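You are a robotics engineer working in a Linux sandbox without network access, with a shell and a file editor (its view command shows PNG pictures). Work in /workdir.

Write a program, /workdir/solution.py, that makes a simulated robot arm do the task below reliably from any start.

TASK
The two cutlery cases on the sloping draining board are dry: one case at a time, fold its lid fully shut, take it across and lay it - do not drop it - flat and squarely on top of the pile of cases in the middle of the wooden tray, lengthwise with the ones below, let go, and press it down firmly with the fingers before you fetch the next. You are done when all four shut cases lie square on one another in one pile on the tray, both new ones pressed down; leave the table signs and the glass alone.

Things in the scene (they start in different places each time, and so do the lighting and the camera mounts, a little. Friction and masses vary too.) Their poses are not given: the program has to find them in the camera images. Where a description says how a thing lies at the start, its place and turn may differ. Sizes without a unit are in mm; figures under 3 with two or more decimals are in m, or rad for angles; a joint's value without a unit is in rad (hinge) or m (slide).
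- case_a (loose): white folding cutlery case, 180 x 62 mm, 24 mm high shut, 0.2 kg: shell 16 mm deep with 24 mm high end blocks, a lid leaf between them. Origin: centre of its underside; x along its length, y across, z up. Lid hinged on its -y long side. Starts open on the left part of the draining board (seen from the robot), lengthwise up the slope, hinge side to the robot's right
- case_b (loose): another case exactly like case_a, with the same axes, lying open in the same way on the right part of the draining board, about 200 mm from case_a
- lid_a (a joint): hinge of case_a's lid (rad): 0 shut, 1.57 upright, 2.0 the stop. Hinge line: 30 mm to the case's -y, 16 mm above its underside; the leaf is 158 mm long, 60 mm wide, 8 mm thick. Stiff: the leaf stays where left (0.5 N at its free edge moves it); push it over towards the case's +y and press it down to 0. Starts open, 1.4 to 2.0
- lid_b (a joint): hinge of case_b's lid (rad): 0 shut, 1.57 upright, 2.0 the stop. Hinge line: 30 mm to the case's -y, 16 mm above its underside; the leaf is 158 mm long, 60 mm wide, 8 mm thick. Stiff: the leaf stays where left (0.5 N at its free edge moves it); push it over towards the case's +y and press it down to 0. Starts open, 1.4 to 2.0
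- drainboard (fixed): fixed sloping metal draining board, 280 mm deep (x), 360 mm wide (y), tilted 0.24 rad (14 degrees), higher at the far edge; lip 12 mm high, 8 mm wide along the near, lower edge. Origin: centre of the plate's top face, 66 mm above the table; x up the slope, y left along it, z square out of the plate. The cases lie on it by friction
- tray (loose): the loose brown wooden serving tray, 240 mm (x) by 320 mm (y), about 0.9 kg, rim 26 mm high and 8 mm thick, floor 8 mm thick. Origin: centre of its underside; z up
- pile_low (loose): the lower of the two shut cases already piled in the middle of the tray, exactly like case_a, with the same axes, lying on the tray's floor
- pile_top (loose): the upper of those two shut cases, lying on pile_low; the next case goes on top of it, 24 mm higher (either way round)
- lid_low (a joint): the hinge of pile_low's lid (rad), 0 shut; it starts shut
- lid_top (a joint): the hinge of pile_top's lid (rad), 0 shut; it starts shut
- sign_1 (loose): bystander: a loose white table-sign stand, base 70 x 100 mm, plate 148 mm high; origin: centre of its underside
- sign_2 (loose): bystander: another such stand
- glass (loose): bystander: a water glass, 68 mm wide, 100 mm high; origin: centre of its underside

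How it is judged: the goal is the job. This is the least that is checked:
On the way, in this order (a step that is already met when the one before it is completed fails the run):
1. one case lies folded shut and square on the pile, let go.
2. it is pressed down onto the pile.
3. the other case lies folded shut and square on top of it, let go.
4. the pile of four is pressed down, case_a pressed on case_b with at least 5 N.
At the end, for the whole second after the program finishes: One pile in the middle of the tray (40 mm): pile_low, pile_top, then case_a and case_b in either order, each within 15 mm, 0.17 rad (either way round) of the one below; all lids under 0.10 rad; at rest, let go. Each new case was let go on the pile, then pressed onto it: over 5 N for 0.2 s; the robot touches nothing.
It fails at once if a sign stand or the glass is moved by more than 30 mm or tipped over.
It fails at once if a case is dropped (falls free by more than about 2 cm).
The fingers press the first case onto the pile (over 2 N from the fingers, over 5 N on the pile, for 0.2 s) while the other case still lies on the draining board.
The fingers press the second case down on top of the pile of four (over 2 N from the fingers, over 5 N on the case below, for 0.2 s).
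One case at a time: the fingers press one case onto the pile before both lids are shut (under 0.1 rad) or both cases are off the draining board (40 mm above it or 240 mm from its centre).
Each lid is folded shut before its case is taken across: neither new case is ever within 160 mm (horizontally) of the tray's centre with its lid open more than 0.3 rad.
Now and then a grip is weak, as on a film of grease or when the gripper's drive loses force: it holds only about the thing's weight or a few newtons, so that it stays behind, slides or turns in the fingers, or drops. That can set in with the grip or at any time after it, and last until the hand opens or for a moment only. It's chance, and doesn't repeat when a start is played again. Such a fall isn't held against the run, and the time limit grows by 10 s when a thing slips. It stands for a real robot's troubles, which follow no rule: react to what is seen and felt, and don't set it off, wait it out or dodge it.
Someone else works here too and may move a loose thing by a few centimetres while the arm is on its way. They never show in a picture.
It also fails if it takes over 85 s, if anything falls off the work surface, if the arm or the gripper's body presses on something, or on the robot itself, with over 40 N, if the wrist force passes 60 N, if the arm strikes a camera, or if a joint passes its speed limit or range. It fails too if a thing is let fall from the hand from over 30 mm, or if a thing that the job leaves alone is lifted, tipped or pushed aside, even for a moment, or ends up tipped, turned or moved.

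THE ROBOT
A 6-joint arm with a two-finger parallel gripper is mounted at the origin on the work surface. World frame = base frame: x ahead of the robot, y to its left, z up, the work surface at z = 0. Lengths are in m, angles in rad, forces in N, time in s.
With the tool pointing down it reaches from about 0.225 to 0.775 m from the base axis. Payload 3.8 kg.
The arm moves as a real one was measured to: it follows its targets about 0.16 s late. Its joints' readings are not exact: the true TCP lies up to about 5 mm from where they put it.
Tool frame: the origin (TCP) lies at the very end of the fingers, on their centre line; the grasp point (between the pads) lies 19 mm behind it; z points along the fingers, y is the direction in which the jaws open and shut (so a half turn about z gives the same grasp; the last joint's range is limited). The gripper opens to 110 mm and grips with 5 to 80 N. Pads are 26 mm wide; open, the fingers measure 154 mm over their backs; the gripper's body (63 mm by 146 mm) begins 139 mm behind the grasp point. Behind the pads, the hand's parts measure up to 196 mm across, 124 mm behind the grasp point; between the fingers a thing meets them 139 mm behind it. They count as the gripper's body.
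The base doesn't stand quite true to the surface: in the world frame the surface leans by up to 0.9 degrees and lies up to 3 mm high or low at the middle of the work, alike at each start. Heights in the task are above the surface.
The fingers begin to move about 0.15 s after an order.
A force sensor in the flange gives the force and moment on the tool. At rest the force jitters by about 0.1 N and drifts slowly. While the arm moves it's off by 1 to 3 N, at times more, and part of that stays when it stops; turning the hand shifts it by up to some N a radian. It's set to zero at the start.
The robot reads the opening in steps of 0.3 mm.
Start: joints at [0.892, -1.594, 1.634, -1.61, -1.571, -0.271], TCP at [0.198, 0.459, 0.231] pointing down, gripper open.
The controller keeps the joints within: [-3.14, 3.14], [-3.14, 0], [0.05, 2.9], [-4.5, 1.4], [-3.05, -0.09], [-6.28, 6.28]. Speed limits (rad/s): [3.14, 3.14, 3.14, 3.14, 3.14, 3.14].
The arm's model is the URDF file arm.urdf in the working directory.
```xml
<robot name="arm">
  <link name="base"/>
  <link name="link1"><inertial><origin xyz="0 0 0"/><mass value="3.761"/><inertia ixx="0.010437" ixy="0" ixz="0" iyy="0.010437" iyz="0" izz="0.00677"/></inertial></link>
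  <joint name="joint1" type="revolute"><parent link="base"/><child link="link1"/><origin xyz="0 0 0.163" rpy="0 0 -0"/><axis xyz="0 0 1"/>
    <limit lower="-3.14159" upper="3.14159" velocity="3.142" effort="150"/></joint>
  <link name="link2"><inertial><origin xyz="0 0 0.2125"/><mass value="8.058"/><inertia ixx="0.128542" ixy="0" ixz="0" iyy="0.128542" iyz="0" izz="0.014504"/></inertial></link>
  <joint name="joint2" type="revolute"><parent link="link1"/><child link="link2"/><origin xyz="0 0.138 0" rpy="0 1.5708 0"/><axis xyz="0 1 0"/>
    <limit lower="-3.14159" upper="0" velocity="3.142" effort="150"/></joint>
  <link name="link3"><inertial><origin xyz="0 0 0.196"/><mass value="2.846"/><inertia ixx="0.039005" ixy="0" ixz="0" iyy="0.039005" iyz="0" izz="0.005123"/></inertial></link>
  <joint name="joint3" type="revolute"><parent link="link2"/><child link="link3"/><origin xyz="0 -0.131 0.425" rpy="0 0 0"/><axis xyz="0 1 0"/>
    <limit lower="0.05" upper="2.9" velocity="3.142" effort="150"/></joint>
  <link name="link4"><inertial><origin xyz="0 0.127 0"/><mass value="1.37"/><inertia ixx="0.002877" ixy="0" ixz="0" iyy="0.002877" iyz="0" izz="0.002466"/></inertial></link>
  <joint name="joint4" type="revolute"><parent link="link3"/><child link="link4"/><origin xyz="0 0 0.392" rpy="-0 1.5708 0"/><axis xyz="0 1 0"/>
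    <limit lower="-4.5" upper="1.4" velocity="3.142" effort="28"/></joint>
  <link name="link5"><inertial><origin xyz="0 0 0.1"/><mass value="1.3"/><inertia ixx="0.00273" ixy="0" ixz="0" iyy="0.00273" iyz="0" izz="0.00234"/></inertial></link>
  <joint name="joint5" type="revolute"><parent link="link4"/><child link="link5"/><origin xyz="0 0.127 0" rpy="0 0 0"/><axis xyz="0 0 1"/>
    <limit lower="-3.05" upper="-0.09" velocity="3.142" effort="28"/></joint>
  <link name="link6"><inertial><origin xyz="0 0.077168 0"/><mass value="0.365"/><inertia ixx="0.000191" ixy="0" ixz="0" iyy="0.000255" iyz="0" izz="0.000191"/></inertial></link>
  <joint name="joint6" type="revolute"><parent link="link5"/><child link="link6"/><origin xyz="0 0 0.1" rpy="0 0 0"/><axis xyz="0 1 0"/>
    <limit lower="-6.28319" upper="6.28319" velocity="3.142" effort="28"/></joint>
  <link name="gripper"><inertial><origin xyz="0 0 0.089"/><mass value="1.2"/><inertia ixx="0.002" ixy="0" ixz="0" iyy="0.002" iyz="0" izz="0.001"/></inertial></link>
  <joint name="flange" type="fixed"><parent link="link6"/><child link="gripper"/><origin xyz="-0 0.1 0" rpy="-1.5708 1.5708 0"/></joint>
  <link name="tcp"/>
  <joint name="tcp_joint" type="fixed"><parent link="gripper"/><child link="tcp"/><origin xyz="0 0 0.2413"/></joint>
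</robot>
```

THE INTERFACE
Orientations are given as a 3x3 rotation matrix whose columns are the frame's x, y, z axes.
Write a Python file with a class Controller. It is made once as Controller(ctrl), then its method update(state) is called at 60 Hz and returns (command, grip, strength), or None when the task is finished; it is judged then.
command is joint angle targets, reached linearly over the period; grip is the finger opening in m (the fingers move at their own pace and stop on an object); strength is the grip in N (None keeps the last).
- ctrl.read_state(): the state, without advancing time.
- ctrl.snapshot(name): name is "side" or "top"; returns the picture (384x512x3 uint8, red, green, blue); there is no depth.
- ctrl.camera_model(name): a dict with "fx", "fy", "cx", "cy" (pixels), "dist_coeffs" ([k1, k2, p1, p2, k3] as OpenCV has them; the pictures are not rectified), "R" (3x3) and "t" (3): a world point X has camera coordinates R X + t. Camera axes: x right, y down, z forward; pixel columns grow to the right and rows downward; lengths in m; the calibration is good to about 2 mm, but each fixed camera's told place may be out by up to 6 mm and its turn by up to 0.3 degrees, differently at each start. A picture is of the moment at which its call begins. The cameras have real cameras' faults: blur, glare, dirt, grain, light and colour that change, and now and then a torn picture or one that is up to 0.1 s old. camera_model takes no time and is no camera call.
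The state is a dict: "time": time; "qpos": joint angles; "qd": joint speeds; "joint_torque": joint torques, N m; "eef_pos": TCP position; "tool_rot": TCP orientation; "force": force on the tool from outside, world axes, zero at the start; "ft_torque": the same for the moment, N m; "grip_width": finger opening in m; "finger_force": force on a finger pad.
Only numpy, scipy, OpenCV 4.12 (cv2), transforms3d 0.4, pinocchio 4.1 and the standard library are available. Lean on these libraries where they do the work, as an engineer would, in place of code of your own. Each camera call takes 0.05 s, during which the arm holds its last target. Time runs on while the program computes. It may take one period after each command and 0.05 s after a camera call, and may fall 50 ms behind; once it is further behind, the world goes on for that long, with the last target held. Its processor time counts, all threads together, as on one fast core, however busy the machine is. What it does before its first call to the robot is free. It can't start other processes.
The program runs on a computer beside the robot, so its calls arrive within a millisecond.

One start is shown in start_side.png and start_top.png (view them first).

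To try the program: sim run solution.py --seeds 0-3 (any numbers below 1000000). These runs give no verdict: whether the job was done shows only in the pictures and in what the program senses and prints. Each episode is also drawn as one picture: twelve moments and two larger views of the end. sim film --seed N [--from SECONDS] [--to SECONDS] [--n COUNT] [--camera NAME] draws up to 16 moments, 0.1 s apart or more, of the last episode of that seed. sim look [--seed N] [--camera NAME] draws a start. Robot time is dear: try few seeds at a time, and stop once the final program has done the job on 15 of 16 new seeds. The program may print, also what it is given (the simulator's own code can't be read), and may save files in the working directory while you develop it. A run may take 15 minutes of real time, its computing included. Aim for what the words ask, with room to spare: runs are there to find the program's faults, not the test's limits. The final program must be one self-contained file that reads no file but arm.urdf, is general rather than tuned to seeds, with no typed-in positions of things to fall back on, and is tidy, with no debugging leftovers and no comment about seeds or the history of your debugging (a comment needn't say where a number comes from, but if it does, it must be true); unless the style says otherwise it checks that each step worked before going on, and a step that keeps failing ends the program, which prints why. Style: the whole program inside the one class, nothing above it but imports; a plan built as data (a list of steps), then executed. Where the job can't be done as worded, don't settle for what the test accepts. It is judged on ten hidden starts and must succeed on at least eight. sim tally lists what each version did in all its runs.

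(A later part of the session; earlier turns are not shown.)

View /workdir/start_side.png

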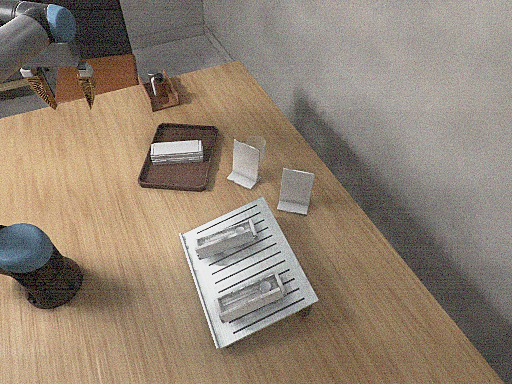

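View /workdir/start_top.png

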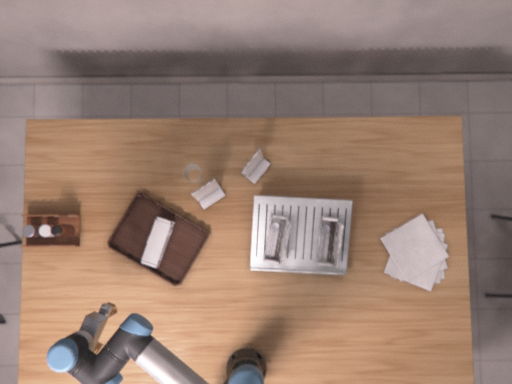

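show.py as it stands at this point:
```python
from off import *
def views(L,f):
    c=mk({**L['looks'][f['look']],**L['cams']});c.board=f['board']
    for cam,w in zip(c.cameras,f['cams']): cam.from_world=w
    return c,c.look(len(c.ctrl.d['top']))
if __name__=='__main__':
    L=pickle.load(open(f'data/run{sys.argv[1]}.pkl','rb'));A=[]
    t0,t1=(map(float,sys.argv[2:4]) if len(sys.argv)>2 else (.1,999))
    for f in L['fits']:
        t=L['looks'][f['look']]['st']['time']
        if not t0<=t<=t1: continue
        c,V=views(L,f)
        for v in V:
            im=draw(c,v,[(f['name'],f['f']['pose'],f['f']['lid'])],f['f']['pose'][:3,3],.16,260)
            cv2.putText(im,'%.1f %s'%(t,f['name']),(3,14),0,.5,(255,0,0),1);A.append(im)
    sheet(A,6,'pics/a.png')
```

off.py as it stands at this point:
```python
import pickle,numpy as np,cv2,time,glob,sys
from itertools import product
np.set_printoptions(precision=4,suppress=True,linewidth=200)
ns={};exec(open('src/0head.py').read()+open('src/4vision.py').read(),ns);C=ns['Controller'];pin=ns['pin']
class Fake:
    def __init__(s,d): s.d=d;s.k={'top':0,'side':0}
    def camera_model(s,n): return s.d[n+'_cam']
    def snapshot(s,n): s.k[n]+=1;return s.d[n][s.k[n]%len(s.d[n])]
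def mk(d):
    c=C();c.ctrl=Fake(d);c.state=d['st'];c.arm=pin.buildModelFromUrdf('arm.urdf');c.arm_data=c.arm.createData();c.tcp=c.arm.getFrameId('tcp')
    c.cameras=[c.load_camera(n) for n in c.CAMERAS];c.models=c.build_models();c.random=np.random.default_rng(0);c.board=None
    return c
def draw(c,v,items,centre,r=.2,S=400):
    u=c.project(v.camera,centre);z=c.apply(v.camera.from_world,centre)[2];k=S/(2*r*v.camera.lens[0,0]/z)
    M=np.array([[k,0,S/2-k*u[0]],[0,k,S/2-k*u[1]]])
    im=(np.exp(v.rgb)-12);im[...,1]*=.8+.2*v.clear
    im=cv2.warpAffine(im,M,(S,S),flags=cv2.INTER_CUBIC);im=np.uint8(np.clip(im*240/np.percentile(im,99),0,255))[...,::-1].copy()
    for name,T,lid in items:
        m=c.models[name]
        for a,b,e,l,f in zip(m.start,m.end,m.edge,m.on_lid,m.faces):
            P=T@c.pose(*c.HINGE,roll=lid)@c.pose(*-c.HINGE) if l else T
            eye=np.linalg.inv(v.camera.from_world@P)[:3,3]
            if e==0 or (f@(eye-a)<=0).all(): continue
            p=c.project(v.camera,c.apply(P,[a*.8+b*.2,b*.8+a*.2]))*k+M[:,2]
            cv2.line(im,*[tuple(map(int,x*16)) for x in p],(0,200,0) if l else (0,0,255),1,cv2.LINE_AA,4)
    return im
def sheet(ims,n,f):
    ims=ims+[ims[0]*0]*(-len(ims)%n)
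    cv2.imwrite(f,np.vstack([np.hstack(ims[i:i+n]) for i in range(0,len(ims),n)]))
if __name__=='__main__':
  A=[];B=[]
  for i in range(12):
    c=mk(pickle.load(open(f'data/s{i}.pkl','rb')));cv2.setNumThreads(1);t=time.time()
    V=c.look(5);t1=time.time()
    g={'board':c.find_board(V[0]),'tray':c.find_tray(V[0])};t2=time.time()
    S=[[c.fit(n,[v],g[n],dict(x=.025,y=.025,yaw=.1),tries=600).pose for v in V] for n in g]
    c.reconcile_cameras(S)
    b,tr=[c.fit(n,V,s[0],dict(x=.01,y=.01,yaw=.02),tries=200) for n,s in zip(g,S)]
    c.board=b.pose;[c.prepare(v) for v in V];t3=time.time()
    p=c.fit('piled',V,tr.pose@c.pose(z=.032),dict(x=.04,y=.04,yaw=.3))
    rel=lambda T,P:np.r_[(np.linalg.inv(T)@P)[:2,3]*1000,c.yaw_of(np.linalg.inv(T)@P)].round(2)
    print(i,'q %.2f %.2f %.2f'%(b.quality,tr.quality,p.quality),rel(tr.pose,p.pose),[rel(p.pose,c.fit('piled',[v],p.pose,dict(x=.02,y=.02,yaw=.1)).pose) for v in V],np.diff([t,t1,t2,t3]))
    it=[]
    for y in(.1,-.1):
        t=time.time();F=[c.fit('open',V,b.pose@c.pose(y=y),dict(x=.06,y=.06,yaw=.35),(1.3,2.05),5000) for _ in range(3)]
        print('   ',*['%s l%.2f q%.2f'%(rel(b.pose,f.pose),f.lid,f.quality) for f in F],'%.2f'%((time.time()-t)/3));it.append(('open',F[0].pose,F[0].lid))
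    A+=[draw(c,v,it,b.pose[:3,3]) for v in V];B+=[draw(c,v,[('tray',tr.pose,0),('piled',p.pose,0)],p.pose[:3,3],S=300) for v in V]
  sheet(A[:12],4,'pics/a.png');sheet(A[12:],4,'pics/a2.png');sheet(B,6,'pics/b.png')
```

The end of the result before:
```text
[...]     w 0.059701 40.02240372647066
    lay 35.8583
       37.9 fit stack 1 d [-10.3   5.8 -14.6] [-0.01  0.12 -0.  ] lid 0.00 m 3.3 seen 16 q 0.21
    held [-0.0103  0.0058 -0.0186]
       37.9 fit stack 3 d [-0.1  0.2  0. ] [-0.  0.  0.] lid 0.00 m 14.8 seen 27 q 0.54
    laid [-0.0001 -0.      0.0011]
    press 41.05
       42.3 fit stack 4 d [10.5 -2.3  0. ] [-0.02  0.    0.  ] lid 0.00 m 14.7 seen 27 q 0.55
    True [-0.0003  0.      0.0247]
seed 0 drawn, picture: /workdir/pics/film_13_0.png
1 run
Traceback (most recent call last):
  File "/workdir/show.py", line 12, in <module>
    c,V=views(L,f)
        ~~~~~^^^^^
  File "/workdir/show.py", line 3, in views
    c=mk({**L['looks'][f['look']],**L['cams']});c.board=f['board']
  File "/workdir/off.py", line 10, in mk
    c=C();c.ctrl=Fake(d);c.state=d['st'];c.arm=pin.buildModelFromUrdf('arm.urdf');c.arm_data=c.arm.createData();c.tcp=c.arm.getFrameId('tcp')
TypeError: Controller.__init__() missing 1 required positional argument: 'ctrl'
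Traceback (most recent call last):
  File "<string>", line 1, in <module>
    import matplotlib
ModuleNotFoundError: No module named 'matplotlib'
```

```bash
cd /workdir; sed -i "s/c=C();/c=C.__new__(C);/; s#open('src/0head.py').read()+open('src/4vision.py').read()#''.join(open(f).read() for f in sorted(glob.glob('src/[0-9]*.py')))#; s/'piled'/'stack 2'/g" off.py; python3 show.py 0; python3 - <<'E'
import pickle,numpy as np
np.set_printoptions(precision=3,suppress=True,linewidth=200)
g=np.array(pickle.load(open('/workdir/data/run0.pkl','rb'))['log'])
for r in g[(g[:,0]>5.3)&(g[:,0]<25.5)][::10]: print('%.2f z %.1f %.1f'%(r[0],r[3]*1e3,r[6]*1e3),r[7:10].round(1),r[10:13].round(2),'%.1f %.0f'%(r[13]*1e3,r[14]))
E
```

View /workdir/pics/a.png

View /workdir/pics/film_13_0.png

```text
5.32 z 177.5 165.0 [-11.6  -8.8  -3.9] [-0.16  0.93 -0.09] 0.5 0
5.48 z 162.5 137.0 [-12.5  -9.2  -1.6] [-0.11  0.91 -0.09] 0.5 0
5.65 z 138.3 125.4 [-12.9  -8.1  -2.5] [-0.06  0.97 -0.08] 0.5 0
5.82 z 127.3 125.5 [-12.2  -8.   -2.7] [-0.05  1.01 -0.08] 0.5 0
5.98 z 125.7 125.8 [-12.2  -8.1  -1.9] [-0.07  1.   -0.08] 0.5 0
6.15 z 125.8 126.7 [-12.5  -8.1  -2.2] [-0.05  1.   -0.07] 0.5 0
6.32 z 126.9 130.4 [-13.3  -8.9  -2.1] [-0.04  0.99 -0.07] 0.5 0
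6.48 z 130.1 130.6 [-13.9  -9.   -1.5] [-0.18  1.1  -0.11] 0.5 0
6.65 z 130.2 125.2 [-12.   -8.4  -2.4] [-0.07  1.08 -0.09] 0.5 0
6.82 z 124.8 116.2 [-12.4  -8.4  -2.3] [-0.05  1.04 -0.08] 0.5 0
6.98 z 116.3 108.0 [-12.5  -7.6  -1.7] [ 0.02  1.03 -0.06] 0.5 0
7.15 z 108.5 103.7 [-12.2  -7.4  -1.5] [-0.04  1.   -0.08] 0.5 0
7.32 z 104.4 103.6 [-12.   -8.1  -2.6] [-0.06  1.   -0.09] 0.5 0
7.48 z 103.7 103.6 [-12.1  -8.1  -2.5] [-0.05  1.02 -0.1 ] 0.5 0
7.65 z 103.5 102.0 [-12.3  -8.2  -2.1] [-0.01  1.01 -0.08] 0.5 0
7.82 z 102.0 99.8 [-11.9  -7.3  -2.3] [ 0.    0.96 -0.07] 0.5 0
7.98 z 99.8 97.5 [-12.4  -8.   -2.2] [ 0.02  0.95 -0.06] 0.5 0
8.15 z 97.5 95.2 [-12.4  -7.6  -1.9] [ 0.02  0.95 -0.07] 0.5 0
8.32 z 95.3 93.0 [-12.4  -7.7  -1.6] [ 0.02  0.95 -0.06] 0.5 0
8.48 z 93.1 93.2 [-14.4  -6.2   3.9] [ 0.39  1.25 -0.01] 0.5 3
8.65 z 93.2 94.4 [-14.3  -6.6   1.6] [ 0.44  1.39 -0.01] 0.5 2
8.82 z 96.3 112.4 [-12.3  -7.5  -4.6] [-0.01  0.99 -0.06] 0.5 0
8.98 z 112.2 126.6 [-12.2  -8.9  -1.3] [-0.07  0.89 -0.07] 0.5 0
9.15 z 126.1 137.4 [-10.8  -8.4  -2.2] [-0.09  0.87 -0.07] 0.5 0
9.32 z 137.2 144.6 [-11.4  -8.5  -3. ] [-0.09  0.88 -0.08] 0.5 0
9.48 z 144.7 147.6 [-12.4  -8.4  -1.4] [-0.05  0.94 -0.07] 0.5 0
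9.65 z 148.0 148.1 [-11.5  -9.   -1.9] [ 0.05  1.07 -0.07] 0.5 0
9.82 z 148.5 148.1 [-12.5  -7.1  -2.9] [ 0.13  1.12 -0.06] 0.5 0
9.98 z 148.3 148.1 [-12.6  -8.   -2.5] [-0.01  1.   -0.08] 26.3 0
10.56 z 148.1 148.1 [-12.6  -7.6  -2.1] [ 0.05  1.05 -0.06] 99.9 0
10.72 z 148.2 147.6 [-12.5  -7.7  -2. ] [ 0.08  1.07 -0.06] 99.9 0
10.89 z 147.9 145.8 [-11.9  -8.3  -2.4] [ 0.04  1.03 -0.06] 99.9 0
11.06 z 146.1 142.0 [-11.7  -7.5  -2.1] [-0.02  0.99 -0.06] 99.9 0
11.22 z 142.2 136.0 [-12.3  -7.7  -2.3] [-0.06  0.96 -0.07] 99.9 0
11.39 z 136.1 128.4 [-12.3  -8.7  -2.5] [-0.1   0.92 -0.07] 99.9 0
11.56 z 128.1 113.0 [-12.9  -8.6  -1.5] [-0.07  0.92 -0.07] 99.9 0
11.72 z 111.8 89.5 [-11.8  -9.3  -0.7] [-0.06  0.92 -0.07] 99.9 0
11.89 z 90.4 75.1 [-11.5  -9.7  -3.5] [-0.04  0.96 -0.07] 99.9 0
12.06 z 76.8 73.1 [-12.2  -7.7  -3.6] [-0.02  0.99 -0.06] 99.9 0
12.22 z 73.6 73.1 [-12.6  -7.9  -2.4] [-0.03  0.98 -0.07] 99.9 0
12.39 z 73.2 73.1 [-12.3  -7.9  -2.3] [-0.02  0.98 -0.06] 99.9 0
12.56 z 73.1 73.1 [-12.9  -7.6  -2.8] [ 0.14  1.08 -0.04] 59.7 40
12.72 z 73.1 73.8 [-13.   -7.6  -2.3] [ 0.04  1.1  -0.06] 59.7 40
12.89 z 74.6 82.3 [-12.6  -8.5  -5. ] [ 0.05  1.13 -0.08] 59.7 40
13.06 z 82.4 91.4 [-12.   -8.2  -4.5] [ 0.04  1.11 -0.07] 59.7 40
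13.22 z 90.2 96.5 [-12.6  -8.7  -4.5] [ 0.03  1.13 -0.07] 59.7 40
13.39 z 98.2 121.7 [-11.8  -8.3  -6. ] [ 0.07  1.2  -0.06] 59.7 40
13.56 z 123.9 165.9 [-12.9  -8.1  -6.3] [ 0.05  1.18 -0.07] 59.7 40
13.72 z 163.9 185.0 [-13.7  -7.7  -3.1] [-0.    1.03 -0.06] 59.7 40
13.89 z 182.0 185.0 [-12.8  -9.1  -4.2] [-0.14  1.13 -0.1 ] 59.7 40
14.06 z 184.3 185.0 [-12.7  -7.5  -3.6] [-0.19  1.14 -0.11] 59.7 40
14.22 z 184.6 185.0 [-10.8  -4.3  -4.6] [ 0.4   0.91 -0.04] 59.7 40
14.39 z 184.7 185.0 [-10.5  -5.8  -4.1] [ 0.29  0.83 -0.08] 59.7 40
14.56 z 184.7 185.0 [-9.3 -4.1 -4.2] [ 0.33  0.71 -0.08] 59.7 40
14.72 z 184.7 185.0 [-8.9 -4.4 -3.3] [ 0.39  0.54 -0.07] 59.7 40
14.89 z 184.8 185.0 [-8.1 -3.  -4.8] [ 0.43  0.38 -0.06] 59.7 40
15.06 z 184.8 185.0 [-6.  -0.1 -2.2] [ 0.43  0.23 -0.05] 59.7 40
15.22 z 184.9 185.0 [-2.9  0.9 -3.4] [ 0.41  0.07 -0.03] 59.7 40
15.39 z 184.9 185.0 [-0.3 -1.8 -2.3] [ 0.34 -0.06 -0.02] 59.7 40
15.56 z 184.9 185.0 [ 0.7 -2.1 -2.9] [ 0.26 -0.15  0.  ] 59.7 40
15.72 z 184.9 185.0 [ 4.  -0.7 -2.2] [ 0.21 -0.23  0.01] 59.7 40
15.89 z 184.9 185.0 [ 5.  -2.8 -3.7] [-0.14 -0.24  0.05] 59.7 40
16.06 z 185.0 185.0 [ 7.2 -3.2 -2. ] [ 0.14 -0.31  0.06] 59.7 40
16.23 z 184.9 185.0 [ 7.4 -3.7 -2.9] [ 0.09 -0.29  0.05] 59.7 40
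16.39 z 184.8 185.0 [ 6.1 -5.5 -2. ] [-0.01 -0.27  0.07] 59.7 40
16.56 z 184.8 185.0 [ 7.1 -5.3 -2.4] [-0.09 -0.28  0.07] 59.7 40
16.73 z 184.8 185.0 [ 7.2 -4.8 -2.6] [-0.15 -0.25  0.06] 59.7 40
16.89 z 184.8 185.0 [ 7.5 -5.5 -2.5] [-0.17 -0.27  0.07] 59.7 40
17.44 z 184.8 185.0 [ 7.2 -5.5 -2.4] [-0.17 -0.25  0.07] 59.7 40
17.61 z 184.8 184.5 [ 6.  -2.5 -2.8] [ 0.09 -0.01  0.07] 59.7 40
17.77 z 184.2 181.6 [ 5.8 -3.7 -2.7] [-0.01 -0.12  0.07] 59.7 40
17.94 z 181.1 174.9 [ 7.4 -4.1 -0.6] [-0.27 -0.36  0.07] 59.7 40
18.11 z 174.2 159.2 [ 8.2 -6.6 -2. ] [-0.48 -0.55  0.08] 59.7 40
18.27 z 155.5 116.9 [ 7.8 -5.9 -0.2] [-0.23 -0.33  0.08] 59.7 40
18.44 z 116.7 80.7 [ 6.  -4.2 -1.7] [-0.19 -0.29  0.07] 59.7 40
18.61 z 83.6 72.0 [ 6.7 -4.2 -4.2] [-0.16 -0.27  0.07] 59.7 40
18.77 z 73.3 72.0 [ 7.3 -5.3 -2.2] [-0.17 -0.28  0.07] 59.7 40
18.94 z 72.0 71.5 [ 7.7 -5.7 -1.9] [-0.19 -0.28  0.08] 59.7 40
19.11 z 71.1 69.2 [ 7.6 -5.8 -1.7] [-0.18 -0.29  0.08] 59.7 40
19.27 z 69.0 66.9 [ 7.1 -5.2 -2. ] [-0.17 -0.27  0.08] 59.7 40
19.44 z 66.7 64.5 [ 7.2 -5.  -2.3] [-0.17 -0.27  0.08] 59.7 40
19.61 z 64.3 62.2 [ 7.9 -4.6 -2.2] [-0.16 -0.28  0.08] 59.7 40
19.77 z 62.0 59.9 [ 7.7 -5.1 -0.7] [-0.16 -0.29  0.08] 59.7 40
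19.94 z 61.7 61.8 [ 6.5 -5.4  2. ] [-0.23  0.22  0.09] 59.7 40
20.11 z 61.8 61.8 [ 7.7 -5.4  0.3] [-0.17 -0.11  0.08] 59.7 40
20.27 z 61.8 61.8 [ 7.4 -5.4  0.2] [-0.19 -0.27  0.09] 84.4 0
20.44 z 62.6 75.5 [ 7.5 -4.5 -0.7] [-0.14 -0.23  0.07] 89.9 0
20.61 z 78.2 105.9 [ 8.5 -5.2 -2. ] [-0.19 -0.27  0.08] 89.9 0
20.77 z 103.7 121.1 [ 7.2 -6.8  0.3] [-0.31 -0.4   0.08] 89.9 0
20.94 z 120.2 131.5 [ 7.6 -8.2 -0.2] [-0.37 -0.46  0.08] 89.9 0
21.11 z 130.6 135.5 [10.3 -5.5  1.5] [-0.24 -0.32  0.07] 89.9 0
21.27 z 135.1 136.0 [ 7.  -3.4  0.6] [-0.   -0.11  0.08] 89.9 0
21.44 z 136.1 136.0 [ 6.1 -4.2  0.2] [-0.02 -0.11  0.07] 89.9 0
21.91 z 136.0 136.0 [ 7.7 -5.2 -0.5] [-0.17 -0.27  0.08] 0.5 0
22.07 z 136.0 135.3 [ 5.9 -4.4  0.7] [ 0.08 -0.02  0.07] 0.5 0
22.24 z 135.1 131.5 [ 5.6 -4.9  1.2] [-0.1  -0.18  0.07] 0.5 0
22.41 z 131.0 123.1 [ 7.6 -6.  -0.3] [-0.32 -0.4   0.08] 0.5 0
22.57 z 122.8 109.2 [ 7.3 -5.8  0.9] [-0.37 -0.44  0.07] 0.5 0
22.74 z 107.5 92.0 [ 7.2 -5.4  1.3] [-0.21 -0.31  0.07] 0.5 0
22.91 z 94.4 92.0 [ 7.1 -4.8  0.3] [-0.18 -0.29  0.07] 0.5 0
23.07 z 92.3 92.0 [ 7.4 -6.   0.6] [-0.2  -0.27  0.07] 0.5 0
23.24 z 91.7 89.9 [ 7.  -5.8  0.6] [-0.2  -0.27  0.07] 0.5 0
23.41 z 89.9 87.6 [ 7.2 -5.4  0.3] [-0.19 -0.27  0.07] 0.5 0
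23.57 z 87.6 85.2 [ 7.8 -5.4  0.2] [-0.19 -0.27  0.08] 0.5 0
23.74 z 85.2 82.9 [ 7.4 -5.5  0.1] [-0.19 -0.28  0.07] 0.5 0
23.91 z 82.9 80.6 [ 7.8 -5.7 -0. ] [-0.19 -0.27  0.07] 0.5 0
24.07 z 80.9 81.1 [ 5.8 -5.4  6.7] [-0.36  0.38  0.07] 0.5 4
24.24 z 81.2 80.8 [ 6.6 -6.   3.9] [-0.32  0.19  0.08] 0.5 2
24.41 z 81.1 80.5 [ 6.2 -5.6  4.8] [-0.32  0.22  0.08] 0.5 2
24.57 z 80.9 80.2 [ 5.7 -6.   6.5] [-0.37  0.43  0.07] 0.5 3
24.74 z 80.8 80.0 [ 4.8 -6.3  8.4] [-0.41  0.63  0.07] 0.5 4
24.91 z 80.7 79.9 [ 4.3 -6.   9.5] [-0.46  0.74  0.07] 0.5 5
25.07 z 80.7 79.8 [ 4.4 -6.3 10.2] [-0.47  0.84  0.07] 0.5 5
25.24 z 80.6 80.7 [ 4.1 -6.3 10.8] [-0.49  0.89  0.07] 0.5 5
25.41 z 83.5 101.7 [ 7.3 -4.4 -1.9] [-0.18 -0.27  0.08] 0.5 0
```

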